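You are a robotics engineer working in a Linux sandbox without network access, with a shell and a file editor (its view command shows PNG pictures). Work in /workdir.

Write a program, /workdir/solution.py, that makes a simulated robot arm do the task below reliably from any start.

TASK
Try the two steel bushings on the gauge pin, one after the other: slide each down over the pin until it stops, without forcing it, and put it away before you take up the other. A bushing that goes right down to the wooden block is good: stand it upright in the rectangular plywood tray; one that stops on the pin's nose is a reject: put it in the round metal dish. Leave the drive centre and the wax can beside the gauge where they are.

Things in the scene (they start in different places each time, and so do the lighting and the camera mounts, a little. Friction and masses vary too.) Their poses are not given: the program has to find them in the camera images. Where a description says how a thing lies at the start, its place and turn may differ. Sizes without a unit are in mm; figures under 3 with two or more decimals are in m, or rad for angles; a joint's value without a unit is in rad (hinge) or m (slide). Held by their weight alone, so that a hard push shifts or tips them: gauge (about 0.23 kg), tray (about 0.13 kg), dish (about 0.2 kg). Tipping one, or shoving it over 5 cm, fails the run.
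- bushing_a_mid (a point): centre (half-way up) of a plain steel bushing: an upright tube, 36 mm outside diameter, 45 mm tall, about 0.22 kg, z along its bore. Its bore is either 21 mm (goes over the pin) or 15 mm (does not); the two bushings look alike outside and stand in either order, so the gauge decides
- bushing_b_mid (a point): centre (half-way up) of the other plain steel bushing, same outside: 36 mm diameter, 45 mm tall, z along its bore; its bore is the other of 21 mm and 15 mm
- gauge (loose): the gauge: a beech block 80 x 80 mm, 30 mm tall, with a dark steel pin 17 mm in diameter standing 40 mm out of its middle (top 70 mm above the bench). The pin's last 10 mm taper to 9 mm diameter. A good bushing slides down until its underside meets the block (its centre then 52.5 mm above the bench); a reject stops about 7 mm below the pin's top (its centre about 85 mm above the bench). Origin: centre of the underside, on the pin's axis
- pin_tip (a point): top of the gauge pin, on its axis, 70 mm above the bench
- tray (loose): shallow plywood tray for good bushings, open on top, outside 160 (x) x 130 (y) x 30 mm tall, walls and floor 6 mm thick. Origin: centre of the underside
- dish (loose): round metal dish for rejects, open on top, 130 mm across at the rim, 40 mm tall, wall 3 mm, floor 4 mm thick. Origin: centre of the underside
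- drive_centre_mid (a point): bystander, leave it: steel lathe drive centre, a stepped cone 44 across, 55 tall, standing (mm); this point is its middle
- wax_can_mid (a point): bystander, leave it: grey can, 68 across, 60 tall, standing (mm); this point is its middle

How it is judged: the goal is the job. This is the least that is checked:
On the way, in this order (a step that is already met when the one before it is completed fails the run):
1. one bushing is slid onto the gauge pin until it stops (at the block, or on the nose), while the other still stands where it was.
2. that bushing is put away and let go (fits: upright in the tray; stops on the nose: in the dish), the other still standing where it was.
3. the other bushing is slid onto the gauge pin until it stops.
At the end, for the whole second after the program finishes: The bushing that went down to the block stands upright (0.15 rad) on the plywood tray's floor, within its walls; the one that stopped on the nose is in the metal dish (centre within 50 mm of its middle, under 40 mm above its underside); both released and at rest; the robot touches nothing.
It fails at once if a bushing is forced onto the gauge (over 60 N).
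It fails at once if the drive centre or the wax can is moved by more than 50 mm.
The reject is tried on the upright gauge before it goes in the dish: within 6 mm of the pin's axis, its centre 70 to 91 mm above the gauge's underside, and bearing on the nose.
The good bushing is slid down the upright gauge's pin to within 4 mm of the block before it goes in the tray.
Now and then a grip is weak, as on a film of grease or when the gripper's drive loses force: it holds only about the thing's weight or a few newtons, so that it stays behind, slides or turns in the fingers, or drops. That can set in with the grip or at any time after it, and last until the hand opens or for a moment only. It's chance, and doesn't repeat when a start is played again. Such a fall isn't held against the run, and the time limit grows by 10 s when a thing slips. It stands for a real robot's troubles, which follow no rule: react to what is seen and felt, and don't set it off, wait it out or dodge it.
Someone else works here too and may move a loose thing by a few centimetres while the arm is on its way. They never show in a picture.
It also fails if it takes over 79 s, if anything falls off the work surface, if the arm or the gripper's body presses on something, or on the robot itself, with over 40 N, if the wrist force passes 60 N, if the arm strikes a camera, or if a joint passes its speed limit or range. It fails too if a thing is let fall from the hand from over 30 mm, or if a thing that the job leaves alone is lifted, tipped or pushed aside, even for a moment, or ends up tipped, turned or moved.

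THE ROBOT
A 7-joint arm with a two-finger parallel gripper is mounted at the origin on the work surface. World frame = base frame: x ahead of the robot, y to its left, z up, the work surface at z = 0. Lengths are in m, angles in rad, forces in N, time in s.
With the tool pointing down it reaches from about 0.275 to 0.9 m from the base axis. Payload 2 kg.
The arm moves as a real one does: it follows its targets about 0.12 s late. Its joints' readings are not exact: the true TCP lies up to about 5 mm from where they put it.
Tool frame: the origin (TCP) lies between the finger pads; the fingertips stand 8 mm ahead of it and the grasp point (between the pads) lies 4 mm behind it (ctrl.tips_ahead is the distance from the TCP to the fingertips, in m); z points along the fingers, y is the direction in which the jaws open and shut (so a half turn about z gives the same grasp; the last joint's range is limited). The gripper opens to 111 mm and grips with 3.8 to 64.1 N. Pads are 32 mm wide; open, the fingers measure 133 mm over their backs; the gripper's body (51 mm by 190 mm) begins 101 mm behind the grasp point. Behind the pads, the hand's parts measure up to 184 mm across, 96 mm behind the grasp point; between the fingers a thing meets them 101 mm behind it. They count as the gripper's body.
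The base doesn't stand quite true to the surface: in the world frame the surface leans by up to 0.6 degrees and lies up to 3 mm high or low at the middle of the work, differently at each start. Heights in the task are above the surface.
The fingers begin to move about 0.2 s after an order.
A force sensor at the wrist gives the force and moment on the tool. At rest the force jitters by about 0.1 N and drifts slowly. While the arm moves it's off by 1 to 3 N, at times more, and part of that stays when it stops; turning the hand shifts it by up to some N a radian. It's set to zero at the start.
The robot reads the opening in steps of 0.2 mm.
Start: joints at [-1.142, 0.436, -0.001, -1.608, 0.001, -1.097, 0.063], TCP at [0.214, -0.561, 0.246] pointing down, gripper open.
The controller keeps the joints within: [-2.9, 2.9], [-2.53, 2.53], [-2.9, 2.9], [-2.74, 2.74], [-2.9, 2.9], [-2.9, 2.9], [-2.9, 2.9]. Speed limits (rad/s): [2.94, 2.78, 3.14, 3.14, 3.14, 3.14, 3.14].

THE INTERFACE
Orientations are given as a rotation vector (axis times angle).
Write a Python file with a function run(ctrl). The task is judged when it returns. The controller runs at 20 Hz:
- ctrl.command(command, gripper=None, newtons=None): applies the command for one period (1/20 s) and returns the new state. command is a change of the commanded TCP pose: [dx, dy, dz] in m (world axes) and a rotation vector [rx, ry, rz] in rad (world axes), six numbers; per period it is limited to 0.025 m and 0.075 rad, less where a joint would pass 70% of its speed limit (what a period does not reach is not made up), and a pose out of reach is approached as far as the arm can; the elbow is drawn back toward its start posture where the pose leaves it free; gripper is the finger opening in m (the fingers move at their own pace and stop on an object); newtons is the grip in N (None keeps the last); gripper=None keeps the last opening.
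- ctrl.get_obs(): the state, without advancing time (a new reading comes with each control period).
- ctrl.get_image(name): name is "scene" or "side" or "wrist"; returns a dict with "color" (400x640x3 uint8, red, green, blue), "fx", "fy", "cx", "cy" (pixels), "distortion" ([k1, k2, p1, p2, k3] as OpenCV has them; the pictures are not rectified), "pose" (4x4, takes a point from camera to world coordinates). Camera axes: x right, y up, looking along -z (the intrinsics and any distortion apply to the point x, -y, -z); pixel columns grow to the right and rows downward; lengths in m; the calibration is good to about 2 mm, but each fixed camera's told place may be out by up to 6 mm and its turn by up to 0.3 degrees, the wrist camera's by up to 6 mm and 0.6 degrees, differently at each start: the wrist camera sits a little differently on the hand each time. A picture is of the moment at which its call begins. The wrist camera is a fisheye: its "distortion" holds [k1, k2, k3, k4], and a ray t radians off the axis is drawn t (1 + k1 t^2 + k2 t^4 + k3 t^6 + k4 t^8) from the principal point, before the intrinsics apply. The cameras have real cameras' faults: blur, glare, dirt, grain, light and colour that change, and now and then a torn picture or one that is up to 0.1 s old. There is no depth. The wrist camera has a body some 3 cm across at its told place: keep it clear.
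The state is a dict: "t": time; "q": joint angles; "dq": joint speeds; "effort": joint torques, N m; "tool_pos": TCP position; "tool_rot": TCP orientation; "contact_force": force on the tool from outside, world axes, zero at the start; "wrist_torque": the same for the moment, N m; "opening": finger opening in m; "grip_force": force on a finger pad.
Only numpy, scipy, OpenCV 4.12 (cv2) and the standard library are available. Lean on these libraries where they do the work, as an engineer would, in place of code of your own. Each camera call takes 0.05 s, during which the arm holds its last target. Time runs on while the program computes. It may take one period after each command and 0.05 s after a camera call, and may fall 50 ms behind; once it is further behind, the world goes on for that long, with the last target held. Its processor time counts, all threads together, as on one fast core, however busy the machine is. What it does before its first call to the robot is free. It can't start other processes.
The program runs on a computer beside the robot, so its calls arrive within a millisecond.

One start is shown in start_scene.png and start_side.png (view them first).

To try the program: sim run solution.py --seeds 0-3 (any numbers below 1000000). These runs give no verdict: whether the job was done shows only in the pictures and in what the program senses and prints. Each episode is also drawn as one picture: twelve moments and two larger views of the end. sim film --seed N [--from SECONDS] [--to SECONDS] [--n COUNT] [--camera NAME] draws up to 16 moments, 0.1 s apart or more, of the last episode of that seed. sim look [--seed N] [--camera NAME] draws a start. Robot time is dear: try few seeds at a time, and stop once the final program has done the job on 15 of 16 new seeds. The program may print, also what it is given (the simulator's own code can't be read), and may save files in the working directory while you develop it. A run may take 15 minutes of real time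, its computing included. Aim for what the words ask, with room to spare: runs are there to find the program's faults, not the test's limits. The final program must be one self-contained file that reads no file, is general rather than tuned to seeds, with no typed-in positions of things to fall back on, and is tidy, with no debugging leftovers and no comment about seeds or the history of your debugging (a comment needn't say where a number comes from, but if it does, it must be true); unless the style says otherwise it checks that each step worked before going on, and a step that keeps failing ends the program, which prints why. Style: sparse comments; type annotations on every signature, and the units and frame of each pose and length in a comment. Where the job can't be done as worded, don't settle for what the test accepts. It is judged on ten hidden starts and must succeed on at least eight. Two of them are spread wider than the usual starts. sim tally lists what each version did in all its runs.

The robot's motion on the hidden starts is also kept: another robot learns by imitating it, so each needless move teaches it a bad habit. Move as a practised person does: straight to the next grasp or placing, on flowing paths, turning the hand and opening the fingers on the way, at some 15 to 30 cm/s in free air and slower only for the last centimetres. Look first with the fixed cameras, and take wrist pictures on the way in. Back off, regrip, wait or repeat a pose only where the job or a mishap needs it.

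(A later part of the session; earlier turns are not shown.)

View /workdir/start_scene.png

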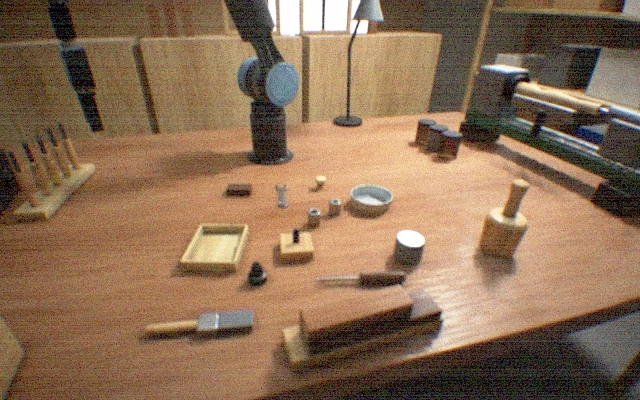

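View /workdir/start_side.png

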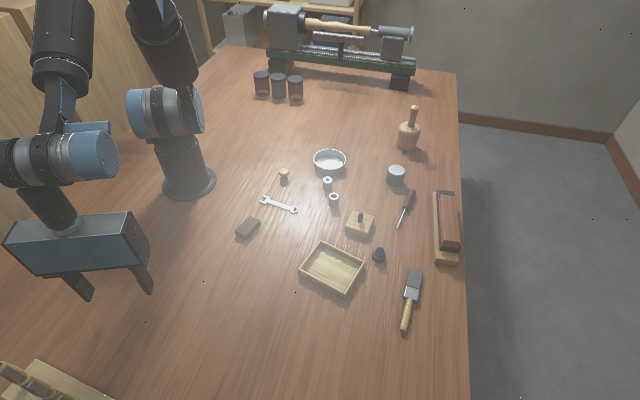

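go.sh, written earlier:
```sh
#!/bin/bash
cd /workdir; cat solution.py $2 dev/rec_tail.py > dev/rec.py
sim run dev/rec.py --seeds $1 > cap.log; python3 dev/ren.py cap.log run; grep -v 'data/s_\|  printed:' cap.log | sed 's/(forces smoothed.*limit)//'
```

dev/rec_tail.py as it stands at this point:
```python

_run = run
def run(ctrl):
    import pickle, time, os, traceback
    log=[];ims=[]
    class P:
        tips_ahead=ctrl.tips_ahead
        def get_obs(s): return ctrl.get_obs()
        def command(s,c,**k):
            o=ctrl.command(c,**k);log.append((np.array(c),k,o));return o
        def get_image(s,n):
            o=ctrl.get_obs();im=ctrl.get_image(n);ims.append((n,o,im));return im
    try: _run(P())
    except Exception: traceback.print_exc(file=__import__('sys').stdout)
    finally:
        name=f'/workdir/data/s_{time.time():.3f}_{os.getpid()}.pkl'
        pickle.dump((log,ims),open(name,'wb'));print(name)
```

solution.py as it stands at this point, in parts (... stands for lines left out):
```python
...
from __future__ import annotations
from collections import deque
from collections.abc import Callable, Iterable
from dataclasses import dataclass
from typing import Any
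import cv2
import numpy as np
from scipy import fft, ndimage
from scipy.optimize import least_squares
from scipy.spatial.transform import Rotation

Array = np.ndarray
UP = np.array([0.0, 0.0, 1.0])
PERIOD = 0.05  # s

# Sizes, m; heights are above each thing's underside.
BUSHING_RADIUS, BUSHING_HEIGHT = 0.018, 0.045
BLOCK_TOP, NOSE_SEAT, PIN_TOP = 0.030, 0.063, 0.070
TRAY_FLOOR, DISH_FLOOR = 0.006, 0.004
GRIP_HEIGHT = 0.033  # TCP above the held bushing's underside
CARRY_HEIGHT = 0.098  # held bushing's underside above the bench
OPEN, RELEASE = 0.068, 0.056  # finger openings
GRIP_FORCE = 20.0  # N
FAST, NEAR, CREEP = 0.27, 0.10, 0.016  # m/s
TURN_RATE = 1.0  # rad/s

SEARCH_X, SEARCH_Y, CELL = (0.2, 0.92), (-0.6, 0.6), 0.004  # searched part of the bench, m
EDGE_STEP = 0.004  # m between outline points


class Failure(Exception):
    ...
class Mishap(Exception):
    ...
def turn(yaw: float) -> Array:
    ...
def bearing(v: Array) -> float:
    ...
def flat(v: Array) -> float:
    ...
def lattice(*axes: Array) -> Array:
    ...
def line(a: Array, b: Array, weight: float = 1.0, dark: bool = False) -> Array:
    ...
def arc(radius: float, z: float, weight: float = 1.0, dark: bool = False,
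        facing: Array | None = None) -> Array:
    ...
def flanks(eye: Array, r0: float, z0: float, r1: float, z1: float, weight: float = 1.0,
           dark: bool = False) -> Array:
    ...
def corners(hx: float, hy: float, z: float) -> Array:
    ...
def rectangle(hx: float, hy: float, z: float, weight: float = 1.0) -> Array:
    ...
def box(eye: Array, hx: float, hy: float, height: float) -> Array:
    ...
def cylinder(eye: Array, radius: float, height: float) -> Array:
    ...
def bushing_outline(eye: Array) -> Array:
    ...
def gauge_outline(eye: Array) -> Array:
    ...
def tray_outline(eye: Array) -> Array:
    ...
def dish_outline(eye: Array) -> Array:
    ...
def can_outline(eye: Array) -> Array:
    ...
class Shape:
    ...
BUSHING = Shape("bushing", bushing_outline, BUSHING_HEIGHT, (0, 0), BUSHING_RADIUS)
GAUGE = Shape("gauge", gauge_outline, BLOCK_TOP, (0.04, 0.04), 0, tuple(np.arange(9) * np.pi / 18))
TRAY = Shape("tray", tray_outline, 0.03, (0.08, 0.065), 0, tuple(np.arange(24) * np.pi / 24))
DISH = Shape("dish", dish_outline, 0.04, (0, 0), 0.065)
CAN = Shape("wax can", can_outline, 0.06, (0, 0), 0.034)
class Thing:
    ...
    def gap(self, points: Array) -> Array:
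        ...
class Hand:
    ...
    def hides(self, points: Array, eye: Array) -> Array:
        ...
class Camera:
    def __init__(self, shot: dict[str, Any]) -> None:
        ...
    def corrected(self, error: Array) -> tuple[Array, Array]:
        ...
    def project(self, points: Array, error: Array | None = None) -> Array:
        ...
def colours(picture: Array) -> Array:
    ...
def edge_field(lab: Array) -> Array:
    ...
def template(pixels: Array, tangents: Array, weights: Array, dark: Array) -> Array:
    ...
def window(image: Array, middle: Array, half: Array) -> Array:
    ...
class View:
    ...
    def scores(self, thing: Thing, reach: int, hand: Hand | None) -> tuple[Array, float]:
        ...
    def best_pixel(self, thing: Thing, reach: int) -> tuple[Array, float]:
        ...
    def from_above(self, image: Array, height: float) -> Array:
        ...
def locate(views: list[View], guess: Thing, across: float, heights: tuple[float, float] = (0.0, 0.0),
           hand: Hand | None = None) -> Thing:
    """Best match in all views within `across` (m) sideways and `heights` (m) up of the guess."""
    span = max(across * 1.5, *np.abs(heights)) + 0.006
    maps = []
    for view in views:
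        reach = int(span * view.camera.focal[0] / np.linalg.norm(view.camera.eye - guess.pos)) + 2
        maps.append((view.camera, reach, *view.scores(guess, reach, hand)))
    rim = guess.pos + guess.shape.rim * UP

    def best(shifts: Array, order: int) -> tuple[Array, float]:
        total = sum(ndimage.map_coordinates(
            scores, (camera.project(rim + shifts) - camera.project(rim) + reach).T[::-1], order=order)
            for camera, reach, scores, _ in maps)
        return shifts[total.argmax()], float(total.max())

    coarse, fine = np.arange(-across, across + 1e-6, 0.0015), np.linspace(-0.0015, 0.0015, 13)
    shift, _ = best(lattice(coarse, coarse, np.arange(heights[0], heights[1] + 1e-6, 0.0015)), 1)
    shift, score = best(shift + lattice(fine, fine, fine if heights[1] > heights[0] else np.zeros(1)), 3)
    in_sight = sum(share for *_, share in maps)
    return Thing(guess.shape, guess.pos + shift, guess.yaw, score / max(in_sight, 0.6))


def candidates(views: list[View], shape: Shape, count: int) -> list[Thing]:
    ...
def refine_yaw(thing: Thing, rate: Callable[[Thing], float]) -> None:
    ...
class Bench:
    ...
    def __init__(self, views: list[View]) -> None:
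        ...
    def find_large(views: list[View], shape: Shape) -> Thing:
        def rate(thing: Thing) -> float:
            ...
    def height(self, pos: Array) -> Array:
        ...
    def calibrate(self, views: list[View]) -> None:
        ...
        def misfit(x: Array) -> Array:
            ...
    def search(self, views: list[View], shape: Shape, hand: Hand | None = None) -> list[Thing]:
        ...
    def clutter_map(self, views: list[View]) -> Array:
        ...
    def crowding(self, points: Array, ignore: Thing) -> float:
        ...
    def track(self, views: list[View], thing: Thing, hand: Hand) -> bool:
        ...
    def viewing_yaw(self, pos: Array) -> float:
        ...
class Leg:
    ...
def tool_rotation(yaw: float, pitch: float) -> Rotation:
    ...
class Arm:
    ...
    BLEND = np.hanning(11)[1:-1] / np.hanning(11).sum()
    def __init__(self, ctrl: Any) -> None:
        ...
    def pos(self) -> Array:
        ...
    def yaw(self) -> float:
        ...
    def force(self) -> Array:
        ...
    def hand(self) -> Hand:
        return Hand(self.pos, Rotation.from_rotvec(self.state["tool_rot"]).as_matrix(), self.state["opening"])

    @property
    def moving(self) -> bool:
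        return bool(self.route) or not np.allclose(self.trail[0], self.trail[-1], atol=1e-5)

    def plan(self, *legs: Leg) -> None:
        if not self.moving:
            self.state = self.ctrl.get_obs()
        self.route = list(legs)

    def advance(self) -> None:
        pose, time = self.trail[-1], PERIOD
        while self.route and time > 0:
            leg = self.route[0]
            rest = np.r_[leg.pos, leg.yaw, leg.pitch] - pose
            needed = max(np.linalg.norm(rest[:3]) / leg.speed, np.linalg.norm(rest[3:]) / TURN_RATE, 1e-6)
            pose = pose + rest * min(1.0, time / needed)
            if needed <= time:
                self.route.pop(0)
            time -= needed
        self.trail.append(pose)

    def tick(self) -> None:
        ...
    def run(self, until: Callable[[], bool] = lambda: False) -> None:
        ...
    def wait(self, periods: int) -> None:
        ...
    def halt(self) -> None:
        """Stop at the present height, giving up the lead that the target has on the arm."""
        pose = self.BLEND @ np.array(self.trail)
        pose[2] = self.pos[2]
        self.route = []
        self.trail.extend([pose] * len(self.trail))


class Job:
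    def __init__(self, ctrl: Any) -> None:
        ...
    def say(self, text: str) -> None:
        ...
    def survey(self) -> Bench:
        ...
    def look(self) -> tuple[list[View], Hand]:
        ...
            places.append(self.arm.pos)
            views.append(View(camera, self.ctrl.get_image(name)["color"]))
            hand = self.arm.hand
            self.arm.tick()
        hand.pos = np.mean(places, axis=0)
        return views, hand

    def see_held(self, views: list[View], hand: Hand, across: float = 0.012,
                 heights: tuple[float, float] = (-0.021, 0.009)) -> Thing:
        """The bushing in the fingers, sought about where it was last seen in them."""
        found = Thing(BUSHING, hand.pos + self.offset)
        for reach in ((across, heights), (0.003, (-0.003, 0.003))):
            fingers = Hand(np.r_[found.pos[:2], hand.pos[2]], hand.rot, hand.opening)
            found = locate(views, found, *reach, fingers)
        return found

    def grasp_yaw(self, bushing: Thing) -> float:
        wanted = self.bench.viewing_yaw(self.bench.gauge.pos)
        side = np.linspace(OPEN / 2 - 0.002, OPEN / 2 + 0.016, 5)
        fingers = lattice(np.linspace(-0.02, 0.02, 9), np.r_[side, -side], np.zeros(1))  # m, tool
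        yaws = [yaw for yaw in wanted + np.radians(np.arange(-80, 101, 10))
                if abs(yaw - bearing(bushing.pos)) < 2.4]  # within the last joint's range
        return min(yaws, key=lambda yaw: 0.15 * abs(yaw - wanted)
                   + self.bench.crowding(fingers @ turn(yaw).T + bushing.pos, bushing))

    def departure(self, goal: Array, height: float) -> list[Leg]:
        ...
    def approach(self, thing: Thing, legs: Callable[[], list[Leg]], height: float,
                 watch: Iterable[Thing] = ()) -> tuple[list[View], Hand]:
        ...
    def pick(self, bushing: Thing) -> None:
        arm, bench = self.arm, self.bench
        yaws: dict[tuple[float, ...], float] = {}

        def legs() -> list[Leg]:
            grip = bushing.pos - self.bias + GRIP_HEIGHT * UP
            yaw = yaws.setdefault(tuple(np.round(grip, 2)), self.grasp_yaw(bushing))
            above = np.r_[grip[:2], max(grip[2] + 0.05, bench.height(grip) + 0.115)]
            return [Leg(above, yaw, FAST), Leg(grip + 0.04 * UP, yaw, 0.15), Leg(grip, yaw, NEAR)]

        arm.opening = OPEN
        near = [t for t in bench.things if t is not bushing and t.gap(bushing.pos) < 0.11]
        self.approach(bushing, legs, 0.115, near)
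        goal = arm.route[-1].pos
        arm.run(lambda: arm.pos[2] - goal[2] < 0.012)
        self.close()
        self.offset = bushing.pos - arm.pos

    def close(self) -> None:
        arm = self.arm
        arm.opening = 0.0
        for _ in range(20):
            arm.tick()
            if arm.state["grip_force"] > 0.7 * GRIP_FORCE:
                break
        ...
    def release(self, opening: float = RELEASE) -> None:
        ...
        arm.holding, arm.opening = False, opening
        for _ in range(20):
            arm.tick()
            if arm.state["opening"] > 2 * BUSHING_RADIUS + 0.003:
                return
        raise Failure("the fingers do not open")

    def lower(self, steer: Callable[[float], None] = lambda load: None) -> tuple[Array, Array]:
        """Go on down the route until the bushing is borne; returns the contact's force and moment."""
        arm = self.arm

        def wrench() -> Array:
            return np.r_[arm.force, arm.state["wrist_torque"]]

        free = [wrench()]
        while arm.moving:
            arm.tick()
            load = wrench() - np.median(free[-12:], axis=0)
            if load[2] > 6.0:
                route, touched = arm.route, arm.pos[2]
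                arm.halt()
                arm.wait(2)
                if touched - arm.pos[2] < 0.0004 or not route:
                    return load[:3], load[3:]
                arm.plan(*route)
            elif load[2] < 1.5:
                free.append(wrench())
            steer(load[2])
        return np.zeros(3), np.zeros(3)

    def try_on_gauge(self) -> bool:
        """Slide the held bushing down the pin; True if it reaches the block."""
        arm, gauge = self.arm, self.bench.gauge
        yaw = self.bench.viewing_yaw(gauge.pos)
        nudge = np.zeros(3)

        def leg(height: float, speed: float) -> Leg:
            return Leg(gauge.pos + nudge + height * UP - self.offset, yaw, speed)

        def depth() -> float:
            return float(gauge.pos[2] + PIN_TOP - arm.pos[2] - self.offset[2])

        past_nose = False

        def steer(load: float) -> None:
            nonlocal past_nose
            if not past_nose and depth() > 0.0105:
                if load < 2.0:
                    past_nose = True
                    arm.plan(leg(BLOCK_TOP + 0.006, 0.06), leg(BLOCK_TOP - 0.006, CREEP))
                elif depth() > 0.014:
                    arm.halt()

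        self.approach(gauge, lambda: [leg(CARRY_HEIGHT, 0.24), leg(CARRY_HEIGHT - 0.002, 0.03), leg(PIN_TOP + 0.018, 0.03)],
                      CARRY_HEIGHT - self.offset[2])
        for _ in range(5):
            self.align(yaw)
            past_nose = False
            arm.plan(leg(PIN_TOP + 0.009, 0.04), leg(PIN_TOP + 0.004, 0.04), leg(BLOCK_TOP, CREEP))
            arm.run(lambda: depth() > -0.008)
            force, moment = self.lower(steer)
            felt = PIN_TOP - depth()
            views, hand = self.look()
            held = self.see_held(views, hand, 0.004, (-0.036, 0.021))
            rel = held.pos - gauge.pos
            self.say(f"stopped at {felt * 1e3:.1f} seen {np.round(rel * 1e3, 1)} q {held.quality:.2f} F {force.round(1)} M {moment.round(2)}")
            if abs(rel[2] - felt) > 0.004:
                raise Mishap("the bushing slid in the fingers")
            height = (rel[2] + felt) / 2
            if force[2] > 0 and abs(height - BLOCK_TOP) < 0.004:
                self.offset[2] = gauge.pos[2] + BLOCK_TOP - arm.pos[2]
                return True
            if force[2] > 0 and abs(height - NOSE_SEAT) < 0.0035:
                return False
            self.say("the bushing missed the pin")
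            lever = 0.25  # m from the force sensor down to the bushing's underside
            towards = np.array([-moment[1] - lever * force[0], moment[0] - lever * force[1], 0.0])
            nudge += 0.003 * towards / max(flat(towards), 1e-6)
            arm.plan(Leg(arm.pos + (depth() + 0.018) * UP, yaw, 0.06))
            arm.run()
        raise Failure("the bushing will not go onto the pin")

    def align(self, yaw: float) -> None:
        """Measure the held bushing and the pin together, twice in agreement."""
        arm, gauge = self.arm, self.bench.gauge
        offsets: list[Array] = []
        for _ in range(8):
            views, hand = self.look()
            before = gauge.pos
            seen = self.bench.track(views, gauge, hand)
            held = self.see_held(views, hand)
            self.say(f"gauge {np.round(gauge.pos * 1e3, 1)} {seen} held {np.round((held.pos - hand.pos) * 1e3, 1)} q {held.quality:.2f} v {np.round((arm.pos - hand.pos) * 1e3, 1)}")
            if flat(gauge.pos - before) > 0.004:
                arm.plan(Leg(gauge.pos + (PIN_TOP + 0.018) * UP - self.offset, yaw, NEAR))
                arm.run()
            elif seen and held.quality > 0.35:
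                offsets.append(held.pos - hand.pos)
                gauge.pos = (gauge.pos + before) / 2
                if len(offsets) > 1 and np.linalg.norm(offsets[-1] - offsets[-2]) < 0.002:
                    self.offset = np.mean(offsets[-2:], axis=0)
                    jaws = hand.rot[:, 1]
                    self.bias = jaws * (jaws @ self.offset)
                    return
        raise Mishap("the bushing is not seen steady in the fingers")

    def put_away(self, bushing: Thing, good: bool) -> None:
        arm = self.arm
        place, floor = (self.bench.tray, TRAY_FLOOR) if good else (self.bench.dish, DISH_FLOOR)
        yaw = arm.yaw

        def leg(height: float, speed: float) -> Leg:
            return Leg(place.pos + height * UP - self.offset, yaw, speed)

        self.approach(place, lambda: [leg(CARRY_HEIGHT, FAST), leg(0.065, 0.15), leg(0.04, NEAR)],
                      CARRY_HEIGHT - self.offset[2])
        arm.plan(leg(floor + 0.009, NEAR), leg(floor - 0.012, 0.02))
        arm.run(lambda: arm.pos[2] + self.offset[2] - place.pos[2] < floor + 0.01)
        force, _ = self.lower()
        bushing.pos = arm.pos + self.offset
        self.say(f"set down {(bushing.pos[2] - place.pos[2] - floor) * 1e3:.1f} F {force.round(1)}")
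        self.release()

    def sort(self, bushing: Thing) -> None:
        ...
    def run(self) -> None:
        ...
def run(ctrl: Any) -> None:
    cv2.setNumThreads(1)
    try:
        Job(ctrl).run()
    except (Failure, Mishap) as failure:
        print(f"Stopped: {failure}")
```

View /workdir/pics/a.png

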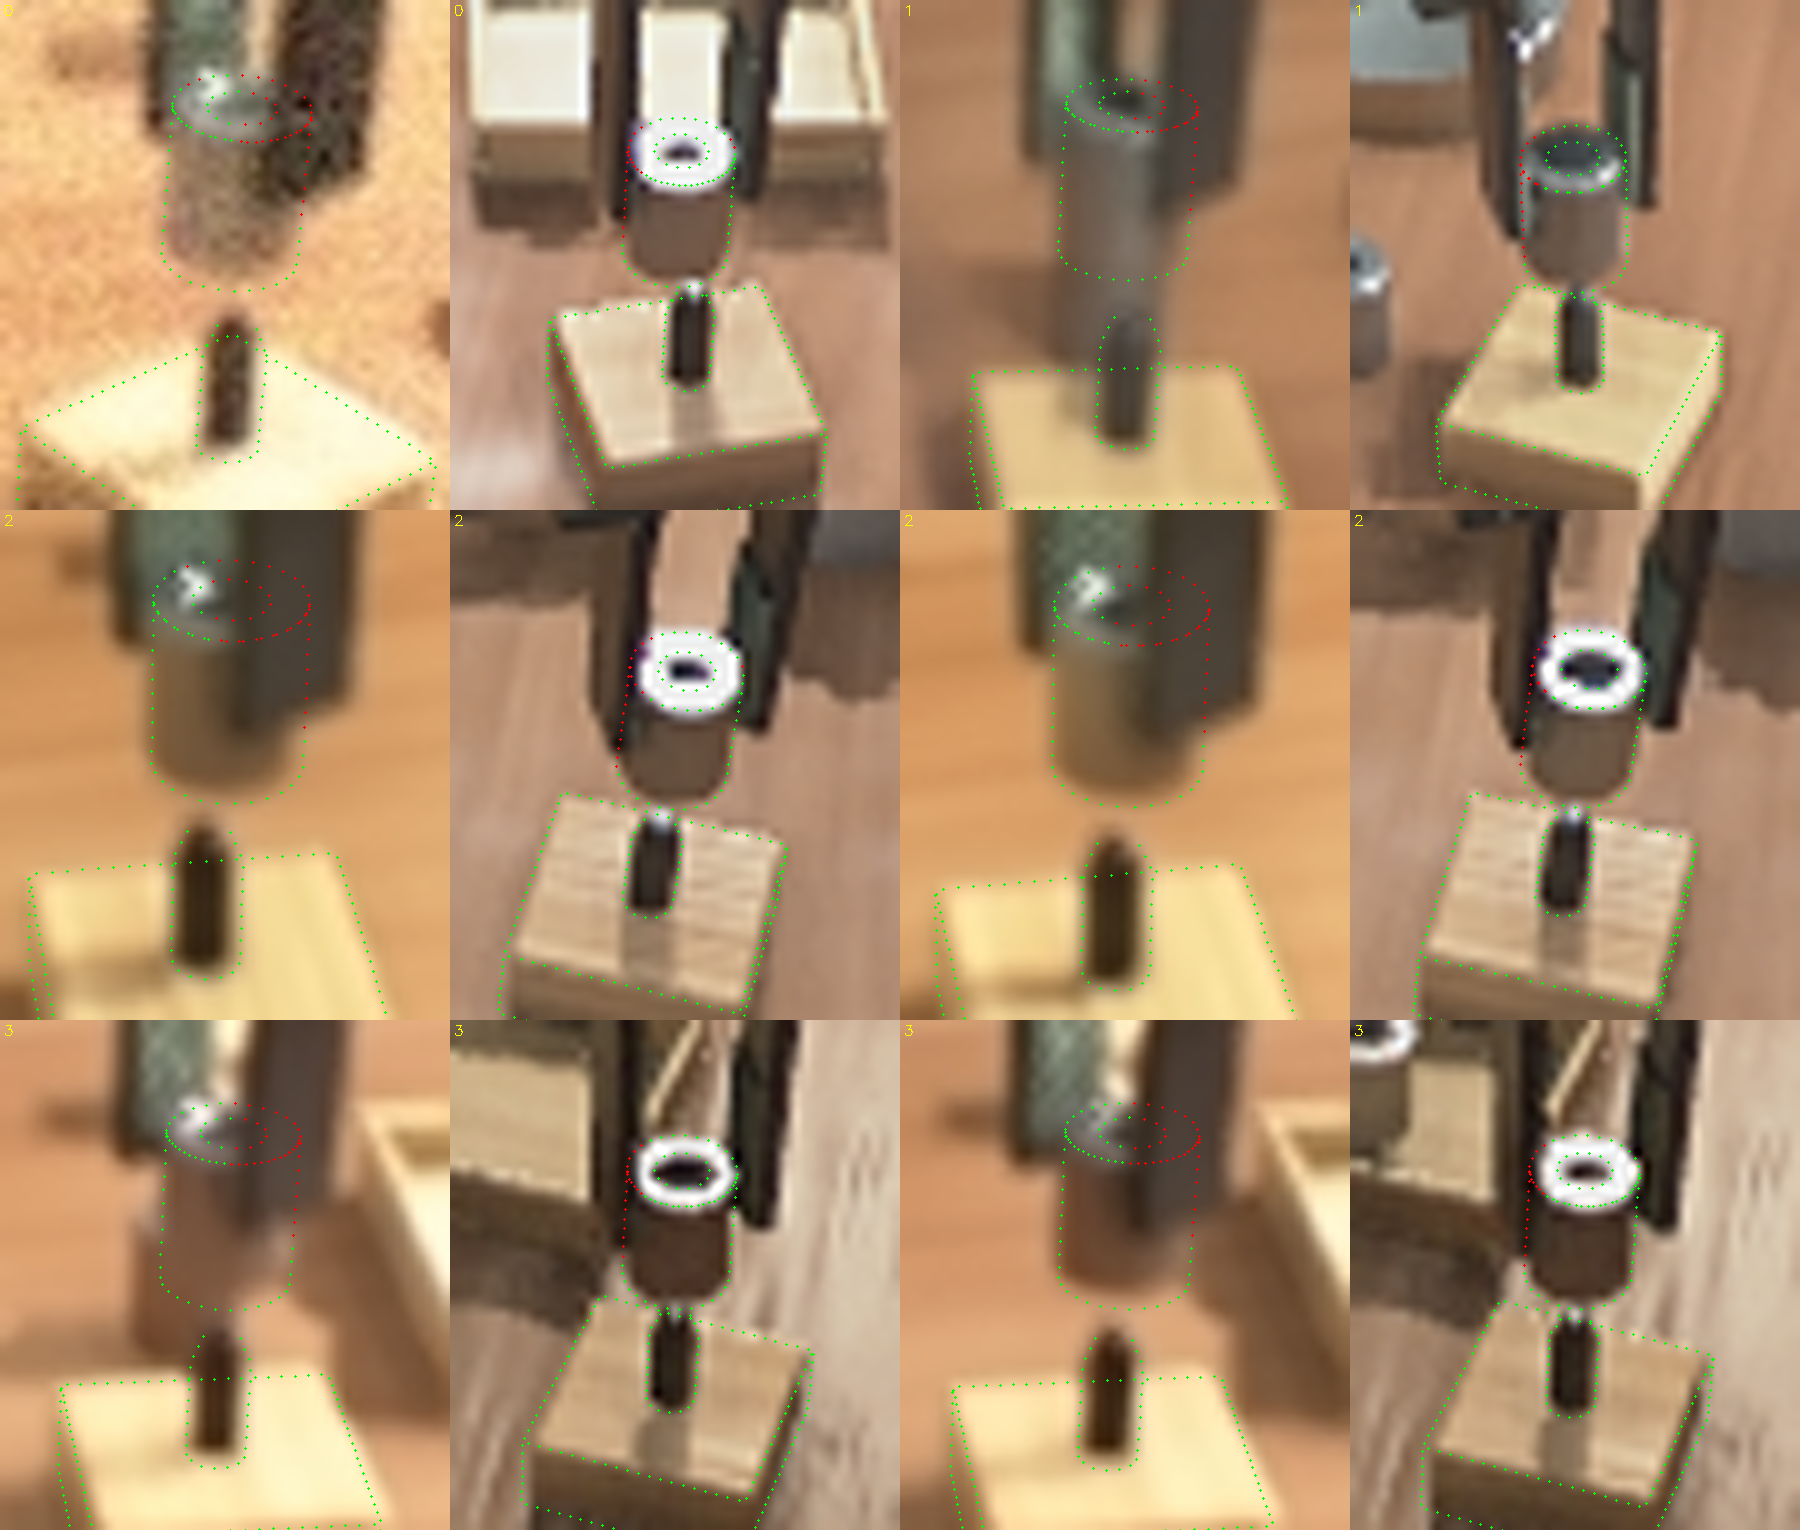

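```bash
cd /workdir; python3 - <<'E'
s=open('solution.py').read()
def rep(a,b):
    global s
    assert s.count(a)==1,a
    s=s.replace(a,b)
def between(a,b,new):
    global s
    i=s.index(a);j=s.index(b,i);s=s[:i]+new+s[j:]
rep("0.030, 0.063, 0.070","0.030, 0.062, 0.070")
rep("0.27, 0.10, 0.016","0.27, 0.10, 0.014")
rep('''           hand: Hand | None = None) -> Thing:
    """Best match in all views within `across` (m) sideways and `heights` (m) up of the guess."""''',
'''           hand: Hand | None = None, doubt: Callable[[Array], Array] | None = None) -> Thing:
    """Best match in all views within `across` (m) sideways and `heights` (m) up of the guess.

    `doubt` gives a penalty for each world position tried.
    """''')
rep('''        return shifts[total.argmax()], float(total.max())
''','''        index = np.argmax(total if doubt is None else total - doubt(guess.pos + shifts))
        return shifts[index], float(total[index])
''')
between("    def plan(self","    def advance",'''    def plan(self, *legs: Leg) -> None:
        if not self.moving:
            self.state = self.ctrl.get_obs()
        self.route = list(legs)

''')
rep('''Stop at the present height, giving up the lead that the target has on the arm."""''','''Stop on a contact, keeping just enough of the target's lead to press lightly."""''')
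rep("pose[2] = self.pos[2]\n","pose[2] = self.pos[2] - 0.0004\n")
between("    def see_held","    def grasp_yaw",'''    def see_held(self, views: list[View], hand: Hand, across: float, spread: float) -> Thing:
        """The bushing in the fingers, within `across` (m) sideways of where it should be.

        It is expected at the same height, unless it has slid, and within about `spread` (m) along the pads.
        """
        expected = hand.pos + self.offset

        def doubt(places: Array) -> Array:
            along, up = (places - expected) @ hand.rot[:, 0], places[:, 2] - expected[2]
            return 0.03 * (along / spread) ** 2 + np.minimum(0.03 * (up / 0.0012) ** 2, 0.2)

        found = Thing(BUSHING, expected)
        for reach in ((across, (-0.021, 0.021)), (0.0015, (-0.0015, 0.0015))):
            fingers = Hand(np.r_[found.pos[:2], hand.pos[2]], hand.rot, hand.opening)
            found = locate(views, found, *reach, fingers, doubt)
        return found

''')
rep('''        self.close()
        self.offset = bushing.pos - arm.pos
''','''        self.close()
        self.offset = bushing.pos - arm.pos
        arm.plan(*self.departure(bench.gauge.pos, CARRY_HEIGHT - self.offset[2]))
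        views, hand = self.look()
        held = self.see_held(views, hand, 0.012, 0.001)
        jaws = hand.rot[:, 1]
        self.say(f"picked {np.round(self.offset * 1e3, 1)} held {np.round((held.pos - hand.pos) * 1e3, 1)} q {held.quality:.2f} yaw {np.degrees(arm.yaw):.0f}")
        if held.quality > 0.35:  # closing has centred the bushing between the jaws
            self.offset += jaws * (jaws @ (held.pos - hand.pos - self.offset))
''')
between("    def lower(","    def put_away",'''    def lower(self, steer: Callable[[float], None] = lambda load: None) -> tuple[Array, Array]:
        """Go on down the route until the bushing is borne; returns the contact's force and moment."""
        arm = self.arm

        def wrench() -> Array:
            return np.r_[arm.force, arm.state["wrist_torque"]]

        free, free_height = [wrench()], arm.pos[2]
        while arm.moving:
            arm.tick()
            load = wrench() - np.median(free[-12:], axis=0)
            if load[2] < 2.0:
                free.append(wrench())
                free_height = arm.pos[2]
            elif load[2] > 9.0 or free_height - arm.pos[2] > 0.006:  # stopped, or sliding in the fingers
                arm.halt()
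                return load[:3], load[3:]
            steer(load[2])
        return np.zeros(3), np.zeros(3)

    def try_on_gauge(self) -> bool:
        """Slide the held bushing down the pin; True if it reaches the block."""
        arm, gauge = self.arm, self.bench.gauge
        yaw = self.bench.viewing_yaw(gauge.pos)
        spread = 0.002 + 0.004 * abs(yaw - arm.yaw)
        nudge = np.zeros(3)

        def leg(height: float, speed: float) -> Leg:
            return Leg(gauge.pos + nudge + height * UP - self.offset, yaw, speed)

        def height() -> float:
            return float(arm.pos[2] + self.offset[2] - gauge.pos[2])

        def speed_up(load: float) -> None:
            if len(arm.route) == 1 and 0.05 < height() < NOSE_SEAT - 0.004 and load < 2.0:
                arm.plan(leg(BLOCK_TOP + 0.005, 0.06), leg(BLOCK_TOP - 0.007, CREEP))

        self.approach(gauge, lambda: [leg(CARRY_HEIGHT, 0.24), leg(CARRY_HEIGHT - 0.002, 0.02),
                                      leg(PIN_TOP + 0.014, 0.02)], CARRY_HEIGHT - self.offset[2])
        for _ in range(5):
            self.align(yaw, spread)
            arm.plan(leg(PIN_TOP + 0.008, 0.04), leg(PIN_TOP + 0.003, 0.04), leg(BLOCK_TOP, CREEP))
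            arm.run(lambda: height() < PIN_TOP + 0.008)
            force, moment = self.lower(speed_up)
            arm.wait(1)
            views, hand = self.look()
            held = self.see_held(views, hand, 0.0015, 0.001)
            seen, felt = held.pos[2] - gauge.pos[2], height()
            slid = abs(seen - felt) > 0.003
            stop = seen if slid else felt
            g2 = locate(views, gauge, 0.006, hand=hand)
            self.say(f"stopped at {felt * 1e3:.1f} seen {np.round((held.pos - gauge.pos) * 1e3, 1)} q {held.quality:.2f} F {force.round(1)} M {moment.round(2)} now {arm.force.round(1)} gauge shift {np.round((g2.pos - gauge.pos) * 1e3, 1)}")
            if slid:
                self.say("the bushing slid in the fingers")
                self.offset[2] += seen - felt
            sideways = np.array([-moment[1], moment[0], 0.0]) / SENSOR_HEIGHT
            good = abs(stop - BLOCK_TOP) < 0.005
            seated = abs(stop - NOSE_SEAT + 0.001) < 0.0045 and flat(sideways) < 0.55 * force[2]
            if force[2] > 0 and (good or seated):
                self.offset[2] = gauge.pos[2] + (BLOCK_TOP if good else NOSE_SEAT) - arm.pos[2]
                if slid:
                    self.regrip()
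                return good
            self.say("the bushing did not settle on the pin")
            towards = sideways if flat(sideways) > 0.55 * force[2] else sideways - force * (1, 1, 0)
            nudge += 0.0025 * towards / max(flat(towards), 1e-6)
            arm.plan(Leg(arm.pos + (PIN_TOP + 0.016 - height()) * UP, yaw, 0.06))
            arm.run()
        raise Failure("the bushing will not go onto the pin")

    def regrip(self) -> None:
        """Take a fresh hold of a bushing that stands supported between the fingers."""
        arm = self.arm
        base = arm.pos + self.offset
        self.release(0.044)
        arm.plan(Leg(np.r_[arm.trail[-1][:2], base[2] + GRIP_HEIGHT], arm.yaw, NEAR))
        arm.run()
        self.close()
        self.offset = base - arm.pos

    def align(self, yaw: float, spread: float) -> None:
        """Measure the held bushing and the pin together, twice in agreement."""
        arm, gauge = self.arm, self.bench.gauge
        offsets: list[Array] = []
        for _ in range(8):
            arm.run(lambda: flat(arm.pos - arm.trail[-1]) < 0.003)
            views, hand = self.look()
            before = gauge.pos
            seen = self.bench.track(views, gauge, hand)
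            held = self.see_held(views, hand, 0.009, spread)
            self.say(f"gauge {np.round(gauge.pos * 1e3, 1)} {seen} held {np.round((held.pos - hand.pos) * 1e3, 1)} q {held.quality:.2f} v {np.round((arm.pos - hand.pos) * 1e3, 1)}")
            if flat(gauge.pos - before) > 0.004:
                arm.plan(Leg(gauge.pos + (PIN_TOP + 0.016) * UP - self.offset, yaw, NEAR))
                arm.run()
            elif seen and held.quality > 0.35:
                offsets.append(held.pos - hand.pos)
                gauge.pos = (gauge.pos + before) / 2
                if len(offsets) > 1 and np.linalg.norm(offsets[-1] - offsets[-2]) < 0.002:
                    self.offset = np.mean(offsets[-2:], axis=0)
                    jaws = hand.rot[:, 1]
                    self.bias = jaws * (jaws @ self.offset)
                    return
        raise Mishap("the bushing is not seen steady in the fingers")

''')
rep("leg(floor + 0.009, NEAR), leg(floor - 0.012, 0.02))","leg(floor + 0.007, NEAR), leg(floor - 0.014, CREEP))")
rep("< floor + 0.01)","< floor + 0.009)")
rep("GRIP_FORCE = 20.0","SENSOR_HEIGHT = 0.25  # wrist force sensor above the held bushing's underside\nGRIP_FORCE = 20.0")
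rep("    cv2.setNumThreads(1)\n","    cv2.setNumThreads(1)\n    np.set_printoptions(suppress=True)\n")
open('solution.py','w').write(s)
E
dev/go.sh 0-7
```

```text
seed 0: ran (7.13 s, 0.33 s of it while the program computed)
  peaks : {'wrist_N': 3.29, 'joint_speed': 0.26}
      3.8 s  picked [  0.6  -0.1 -33.2] held [ -4.4  -2.1 -32.4] q 0.91 yaw -66
    Traceback (most recent call last):
      File "/workdir/dev/rec.py", line 841, in run
        try: _run(P())
             ~~~~^^^^^
      File "/workdir/dev/rec.py", line 826, in run
        Job(ctrl).run()
        ~~~~~~~~~~~~~^^
      File "/workdir/dev/rec.py", line 817, in run
        self.sort(bushing)
        ~~~~~~~~~^^^^^^^^^
      File "/workdir/dev/rec.py", line 810, in sort
        good = self.try_on_gauge()
      File "/workdir/dev/rec.py", line 727, in try_on_gauge
        self.align(yaw, spread)
        ~~~~~~~~~~^^^^^^^^^^^^^
      File "/workdir/dev/rec.py", line 772, in align
        arm.run(lambda: flat(arm.pos - arm.trail[-1]) < 0.003)
        ~~~~~~~^^^^^^^^^^^^^^^^^^^^^^^^^^^^^^^^^^^^^^^^^^^^^^^
      File "/workdir/dev/rec.py", line 522, in run
        while self.moving and not until():
                                  ~~~~~^^
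      File "/workdir/dev/rec.py", line 772, in <lambda>
        arm.run(lambda: flat(arm.pos - arm.trail[-1]) < 0.003)
                             ~~~~~~~~^~~~~~~~~~~~~~~
    ValueError: operands could not be broadcast together with shapes (3,) (5,) 
seed 1: ran (7.2 s, 0.4 s of it while the program computed)
  peaks : {'wrist_N': 3.46, 'joint_speed': 0.21}
      4.4 s  picked [  0.5   0.4 -33.9] held [  0.7   0.2 -33.7] q 0.63 yaw -63
    Traceback (most recent call last):
      File "/workdir/dev/rec.py", line 841, in run
        try: _run(P())
             ~~~~^^^^^
      File "/workdir/dev/rec.py", line 826, in run
        Job(ctrl).run()
        ~~~~~~~~~~~~~^^
      File "/workdir/dev/rec.py", line 817, in run
        self.sort(bushing)
        ~~~~~~~~~^^^^^^^^^
      File "/workdir/dev/rec.py", line 810, in sort
        good = self.try_on_gauge()
      File "/workdir/dev/rec.py", line 727, in try_on_gauge
        self.align(yaw, spread)
        ~~~~~~~~~~^^^^^^^^^^^^^
      File "/workdir/dev/rec.py", line 772, in align
        arm.run(lambda: flat(arm.pos - arm.trail[-1]) < 0.003)
        ~~~~~~~^^^^^^^^^^^^^^^^^^^^^^^^^^^^^^^^^^^^^^^^^^^^^^^
      File "/workdir/dev/rec.py", line 522, in run
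        while self.moving and not until():
                                  ~~~~~^^
      File "/workdir/dev/rec.py", line 772, in <lambda>
        arm.run(lambda: flat(arm.pos - arm.trail[-1]) < 0.003)
                             ~~~~~~~~^~~~~~~~~~~~~~~
    ValueError: operands could not be broadcast together with shapes (3,) (5,) 
seed 2: ran (7.81 s, 0.41 s of it while the program computed)
  peaks : {'wrist_N': 3.35, 'joint_speed': 0.28}; upsets: ['bushing_a was moved 19 mm at 3.1 s']
      3.6 s  something was moved at the bushing
      5.0 s  picked [  0.7   0.1 -32.6] held [  4.    2.9 -33.1] q 0.56 yaw -49
    Traceback (most recent call last):
      File "/workdir/dev/rec.py", line 841, in run
        try: _run(P())
             ~~~~^^^^^
      File "/workdir/dev/rec.py", line 826, in run
        Job(ctrl).run()
        ~~~~~~~~~~~~~^^
      File "/workdir/dev/rec.py", line 817, in run
        self.sort(bushing)
        ~~~~~~~~~^^^^^^^^^
      File "/workdir/dev/rec.py", line 810, in sort
        good = self.try_on_gauge()
      File "/workdir/dev/rec.py", line 727, in try_on_gauge
        self.align(yaw, spread)
        ~~~~~~~~~~^^^^^^^^^^^^^
      File "/workdir/dev/rec.py", line 772, in align
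        arm.run(lambda: flat(arm.pos - arm.trail[-1]) < 0.003)
        ~~~~~~~^^^^^^^^^^^^^^^^^^^^^^^^^^^^^^^^^^^^^^^^^^^^^^^
      File "/workdir/dev/rec.py", line 522, in run
        while self.moving and not until():
                                  ~~~~~^^
      File "/workdir/dev/rec.py", line 772, in <lambda>
        arm.run(lambda: flat(arm.pos - arm.trail[-1]) < 0.003)
                             ~~~~~~~~^~~~~~~~~~~~~~~
    ValueError: operands could not be broadcast together with shapes (3,) (5,) 
seed 3: ran (7.48 s, 0.28 s of it while the program computed)
  peaks : {'wrist_N': 3.76, 'joint_speed': 0.39}; upsets: ['bushing_a was moved 25 mm at 1.7 s']
      2.2 s  something was moved at the bushing
      4.4 s  picked [  0.1   0.5 -34.2] held [  0.4   1.7 -34.4] q 0.49 yaw -25
    Traceback (most recent call last):
      File "/workdir/dev/rec.py", line 841, in run
        try: _run(P())
             ~~~~^^^^^
      File "/workdir/dev/rec.py", line 826, in run
        Job(ctrl).run()
        ~~~~~~~~~~~~~^^
      File "/workdir/dev/rec.py", line 817, in run
        self.sort(bushing)
        ~~~~~~~~~^^^^^^^^^
      File "/workdir/dev/rec.py", line 810, in sort
        good = self.try_on_gauge()
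      File "/workdir/dev/rec.py", line 727, in try_on_gauge
        self.align(yaw, spread)
        ~~~~~~~~~~^^^^^^^^^^^^^
      File "/workdir/dev/rec.py", line 772, in align
        arm.run(lambda: flat(arm.pos - arm.trail[-1]) < 0.003)
        ~~~~~~~^^^^^^^^^^^^^^^^^^^^^^^^^^^^^^^^^^^^^^^^^^^^^^^
      File "/workdir/dev/rec.py", line 522, in run
        while self.moving and not until():
                                  ~~~~~^^
      File "/workdir/dev/rec.py", line 772, in <lambda>
        arm.run(lambda: flat(arm.pos - arm.trail[-1]) < 0.003)
                             ~~~~~~~~^~~~~~~~~~~~~~~
    ValueError: operands could not be broadcast together with shapes (3,) (5,) 
seed 4: ran (7.22 s, 0.32 s of it while the program computed)
  peaks : {'wrist_N': 3.16, 'joint_speed': 0.2}
      4.4 s  picked [  0.3   0.5 -33.9] held [ -3.9  -1.5 -33.9] q 0.61 yaw -65
    Traceback (most recent call last):
      File "/workdir/dev/rec.py", line 841, in run
        try: _run(P())
             ~~~~^^^^^
      File "/workdir/dev/rec.py", line 826, in run
        Job(ctrl).run()
        ~~~~~~~~~~~~~^^
      File "/workdir/dev/rec.py", line 817, in run
        self.sort(bushing)
        ~~~~~~~~~^^^^^^^^^
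      File "/workdir/dev/rec.py", line 810, in sort
        good = self.try_on_gauge()
      File "/workdir/dev/rec.py", line 727, in try_on_gauge
        self.align(yaw, spread)
        ~~~~~~~~~~^^^^^^^^^^^^^
      File "/workdir/dev/rec.py", line 772, in align
        arm.run(lambda: flat(arm.pos - arm.trail[-1]) < 0.003)
        ~~~~~~~^^^^^^^^^^^^^^^^^^^^^^^^^^^^^^^^^^^^^^^^^^^^^^^
      File "/workdir/dev/rec.py", line 522, in run
        while self.moving and not until():
                                  ~~~~~^^
      File "/workdir/dev/rec.py", line 772, in <lambda>
        arm.run(lambda: flat(arm.pos - arm.trail[-1]) < 0.003)
                             ~~~~~~~~^~~~~~~~~~~~~~~
    ValueError: operands could not be broadcast together with shapes (3,) (5,) 
seed 5: ran (7.12 s, 0.42 s of it while the program computed)
  peaks : {'wrist_N': 3.03, 'joint_speed': 0.35}
      4.2 s  picked [ -0.3   0.4 -33.7] held [ -4.5   1.4 -33.5] q 0.69 yaw -107
    Traceback (most recent call last):
      File "/workdir/dev/rec.py", line 841, in run
        try: _run(P())
             ~~~~^^^^^
      File "/workdir/dev/rec.py", line 826, in run
        Job(ctrl).run()
        ~~~~~~~~~~~~~^^
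      File "/workdir/dev/rec.py", line 817, in run
        self.sort(bushing)
        ~~~~~~~~~^^^^^^^^^
      File "/workdir/dev/rec.py", line 810, in sort
        good = self.try_on_gauge()
      File "/workdir/dev/rec.py", line 727, in try_on_gauge
        self.align(yaw, spread)
        ~~~~~~~~~~^^^^^^^^^^^^^
      File "/workdir/dev/rec.py", line 772, in align
        arm.run(lambda: flat(arm.pos - arm.trail[-1]) < 0.003)
        ~~~~~~~^^^^^^^^^^^^^^^^^^^^^^^^^^^^^^^^^^^^^^^^^^^^^^^
      File "/workdir/dev/rec.py", line 522, in run
        while self.moving and not until():
                                  ~~~~~^^
      File "/workdir/dev/rec.py", line 772, in <lambda>
        arm.run(lambda: flat(arm.pos - arm.trail[-1]) < 0.003)
                             ~~~~~~~~^~~~~~~~~~~~~~~
    ValueError: operands could not be broadcast together with shapes (3,) (5,) 
seed 6: ran (7.44 s, 0.44 s of it while the program computed)
  peaks : {'wrist_N': 3.32, 'joint_speed': 0.28}
      4.3 s  picked [  0.4   0.1 -33.8] held [  2.2   0.6 -34.1] q 0.81 yaw -69
    Traceback (most recent call last):
      File "/workdir/dev/rec.py", line 841, in run
        try: _run(P())
             ~~~~^^^^^
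      File "/workdir/dev/rec.py", line 826, in run
        Job(ctrl).run()
        ~~~~~~~~~~~~~^^
      File "/workdir/dev/rec.py", line 817, in run
        self.sort(bushing)
        ~~~~~~~~~^^^^^^^^^
      File "/workdir/dev/rec.py", line 810, in sort
        good = self.try_on_gauge()
      File "/workdir/dev/rec.py", line 727, in try_on_gauge
        self.align(yaw, spread)
        ~~~~~~~~~~^^^^^^^^^^^^^
      File "/workdir/dev/rec.py", line 772, in align
        arm.run(lambda: flat(arm.pos - arm.trail[-1]) < 0.003)
        ~~~~~~~^^^^^^^^^^^^^^^^^^^^^^^^^^^^^^^^^^^^^^^^^^^^^^^
      File "/workdir/dev/rec.py", line 522, in run
        while self.moving and not until():
                                  ~~~~~^^
      File "/workdir/dev/rec.py", line 772, in <lambda>
        arm.run(lambda: flat(arm.pos - arm.trail[-1]) < 0.003)
                             ~~~~~~~~^~~~~~~~~~~~~~~
    ValueError: operands could not be broadcast together with shapes (3,) (5,) 
seed 7: ran (7.02 s, 0.42 s of it while the program computed)
  peaks : {'wrist_N': 3.83, 'joint_speed': 0.24}
      4.0 s  picked [  0.5  -0.1 -33.1] held [ -3.7  -1.8 -32.6] q 1.04 yaw -68
    Traceback (most recent call last):
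      File "/workdir/dev/rec.py", line 841, in run
        try: _run(P())
             ~~~~^^^^^
      File "/workdir/dev/rec.py", line 826, in run
        Job(ctrl).run()
        ~~~~~~~~~~~~~^^
      File "/workdir/dev/rec.py", line 817, in run
        self.sort(bushing)
        ~~~~~~~~~^^^^^^^^^
      File "/workdir/dev/rec.py", line 810, in sort
        good = self.try_on_gauge()
      File "/workdir/dev/rec.py", line 727, in try_on_gauge
        self.align(yaw, spread)
        ~~~~~~~~~~^^^^^^^^^^^^^
      File "/workdir/dev/rec.py", line 772, in align
        arm.run(lambda: flat(arm.pos - arm.trail[-1]) < 0.003)
        ~~~~~~~^^^^^^^^^^^^^^^^^^^^^^^^^^^^^^^^^^^^^^^^^^^^^^^
      File "/workdir/dev/rec.py", line 522, in run
        while self.moving and not until():
                                  ~~~~~^^
      File "/workdir/dev/rec.py", line 772, in <lambda>
        arm.run(lambda: flat(arm.pos - arm.trail[-1]) < 0.003)
                             ~~~~~~~~^~~~~~~~~~~~~~~
    ValueError: operands could not be broadcast together with shapes (3,) (5,) 
seed 0 drawn, picture: /workdir/pics/film_42_0.png
seed 1 drawn, picture: /workdir/pics/film_42_1.png
seed 2 drawn, picture: /workdir/pics/film_42_2.png
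seed 3 drawn, picture: /workdir/pics/film_42_3.png
seed 4 drawn, picture: /workdir/pics/film_42_4.png
seed 5 drawn, picture: /workdir/pics/film_42_5.png
seed 6 drawn, picture: /workdir/pics/film_42_6.png
seed 7 drawn, picture: /workdir/pics/film_42_7.png
8 run
```

```bash
cd /workdir; sed -i 's/flat(arm.pos - arm.trail\[-1\])/flat(arm.pos - arm.trail[-1][:3])/' solution.py; sed -i 's/traceback.print_exc(file/traceback.print_exc(limit=-2,file/' dev/rec_tail.py; dev/go.sh 0,1
```

```text
seed 0: ran (25.18 s, 0.43 s of it while the program computed)
  peaks : {'wrist_N': 21.79, 'joint_speed': 0.26}
      3.9 s  picked [  0.6  -0.1 -33.2] held [ -4.7  -2.1 -32.4] q 0.91 yaw -66
      6.2 s  gauge [601.7  87.3   0.9] True held [ -5.8  -2.4 -33.7] q 0.72 v [ 0.5  0.2 -2. ]
      6.4 s  gauge [601.7  87.    0.9] True held [ -5.8  -1.9 -33.7] q 0.73 v [ 0.1 -0.4 -3.2]
      8.0 s  stopped at 62.4 seen [ 0.3  0.1 62.4] q 0.79 F [-0.8  0.3 10.4] M [-0.1   0.26 -0.01] now [-0.5 -0.3 10.6] gauge shift [-0.5  0.5  0. ]
      8.0 s  reject: it stopped on the nose
     11.8 s  set down -1.2 F [-0.1  2.3 14.6]
     15.4 s  picked [ -5.4  -2.4 -33.1] held [ -4.6  -1.9 -33.1] q 0.84 yaw -56
     17.0 s  gauge [599.7  88.4   0.9] True held [ -6.1  -2.6 -32.9] q 0.78 v [ 0.6 -0.1 -2.9]
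     17.2 s  gauge [599.7  88.3   0.9] True held [ -5.9  -2.4 -33.1] q 0.80 v [-0.2 -0.6 -3.3]
     20.1 s  stopped at 30.5 seen [-0.  -0.1 30.7] q 0.96 F [-3.5  1.9 22.5] M [ 0.31  0.73 -0.03] now [-3.4  1.5 14.6] gauge shift [ 4.5 -7.5  0. ]
     20.1 s  good: it went down to the block
     22.8 s  set down 1.2 F [-4.5  0.6 26.6]
seed 1: ran (25.64 s, 0.59 s of it while the program computed)
  peaks : {'wrist_N': 28.46, 'joint_speed': 0.25}
      4.6 s  picked [  0.5   0.4 -33.9] held [  0.5   0.2 -33.7] q 0.63 yaw -63
      6.4 s  gauge [529.5 105.4  -0.5] True held [ -1.4  -1.1 -33.4] q 0.48 v [ 0.9  0.7 -2.9]
      6.6 s  gauge [529.5 105.7  -0.5] True held [ -0.9  -1.1 -34.2] q 0.47 v [-0.2 -0.9 -3. ]
      9.9 s  stopped at 26.6 seen [ 0.6 -0.2 26.8] q 0.58 F [-3.1  2.3 27.3] M [ 0.4   0.81 -0.01] now [-1.9  1.6 11.5] gauge shift [ 6.8 -3.5  0. ]
      9.9 s  good: it went down to the block
     13.4 s  set down 0.1 F [-2.6  4.5 25.8]
     17.2 s  picked [ -0.8   0.  -33.8] held [ -1.8  -1.  -33.6] q 0.44 yaw -43
     18.6 s  gauge [528.8 104.3  -0.5] True held [ -1.3  -0.  -34.1] q 0.48 v [ 0.9 -0.4 -2. ]
     18.8 s  gauge [528.8 104.3  -0.5] True held [ -1.3  -0.3 -33.8] q 0.50 v [-0.2  0.3 -3.6]
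     20.6 s  stopped at 59.9 seen [ 0.9 -0.5 59.8] q 0.42 F [-0.9 -0.2 12.6] M [-0.07  0.37  0.01] now [-0.2 -0.5  6.5] gauge shift [-1.  -0.3  0. ]
     20.6 s  reject: it stopped on the nose
     23.2 s  set down 1.8 F [-3.   2.6 22.7]
seed 0 drawn, picture: /workdir/pics/film_44_0.png
seed 1 drawn, picture: /workdir/pics/film_44_1.png
2 run
```

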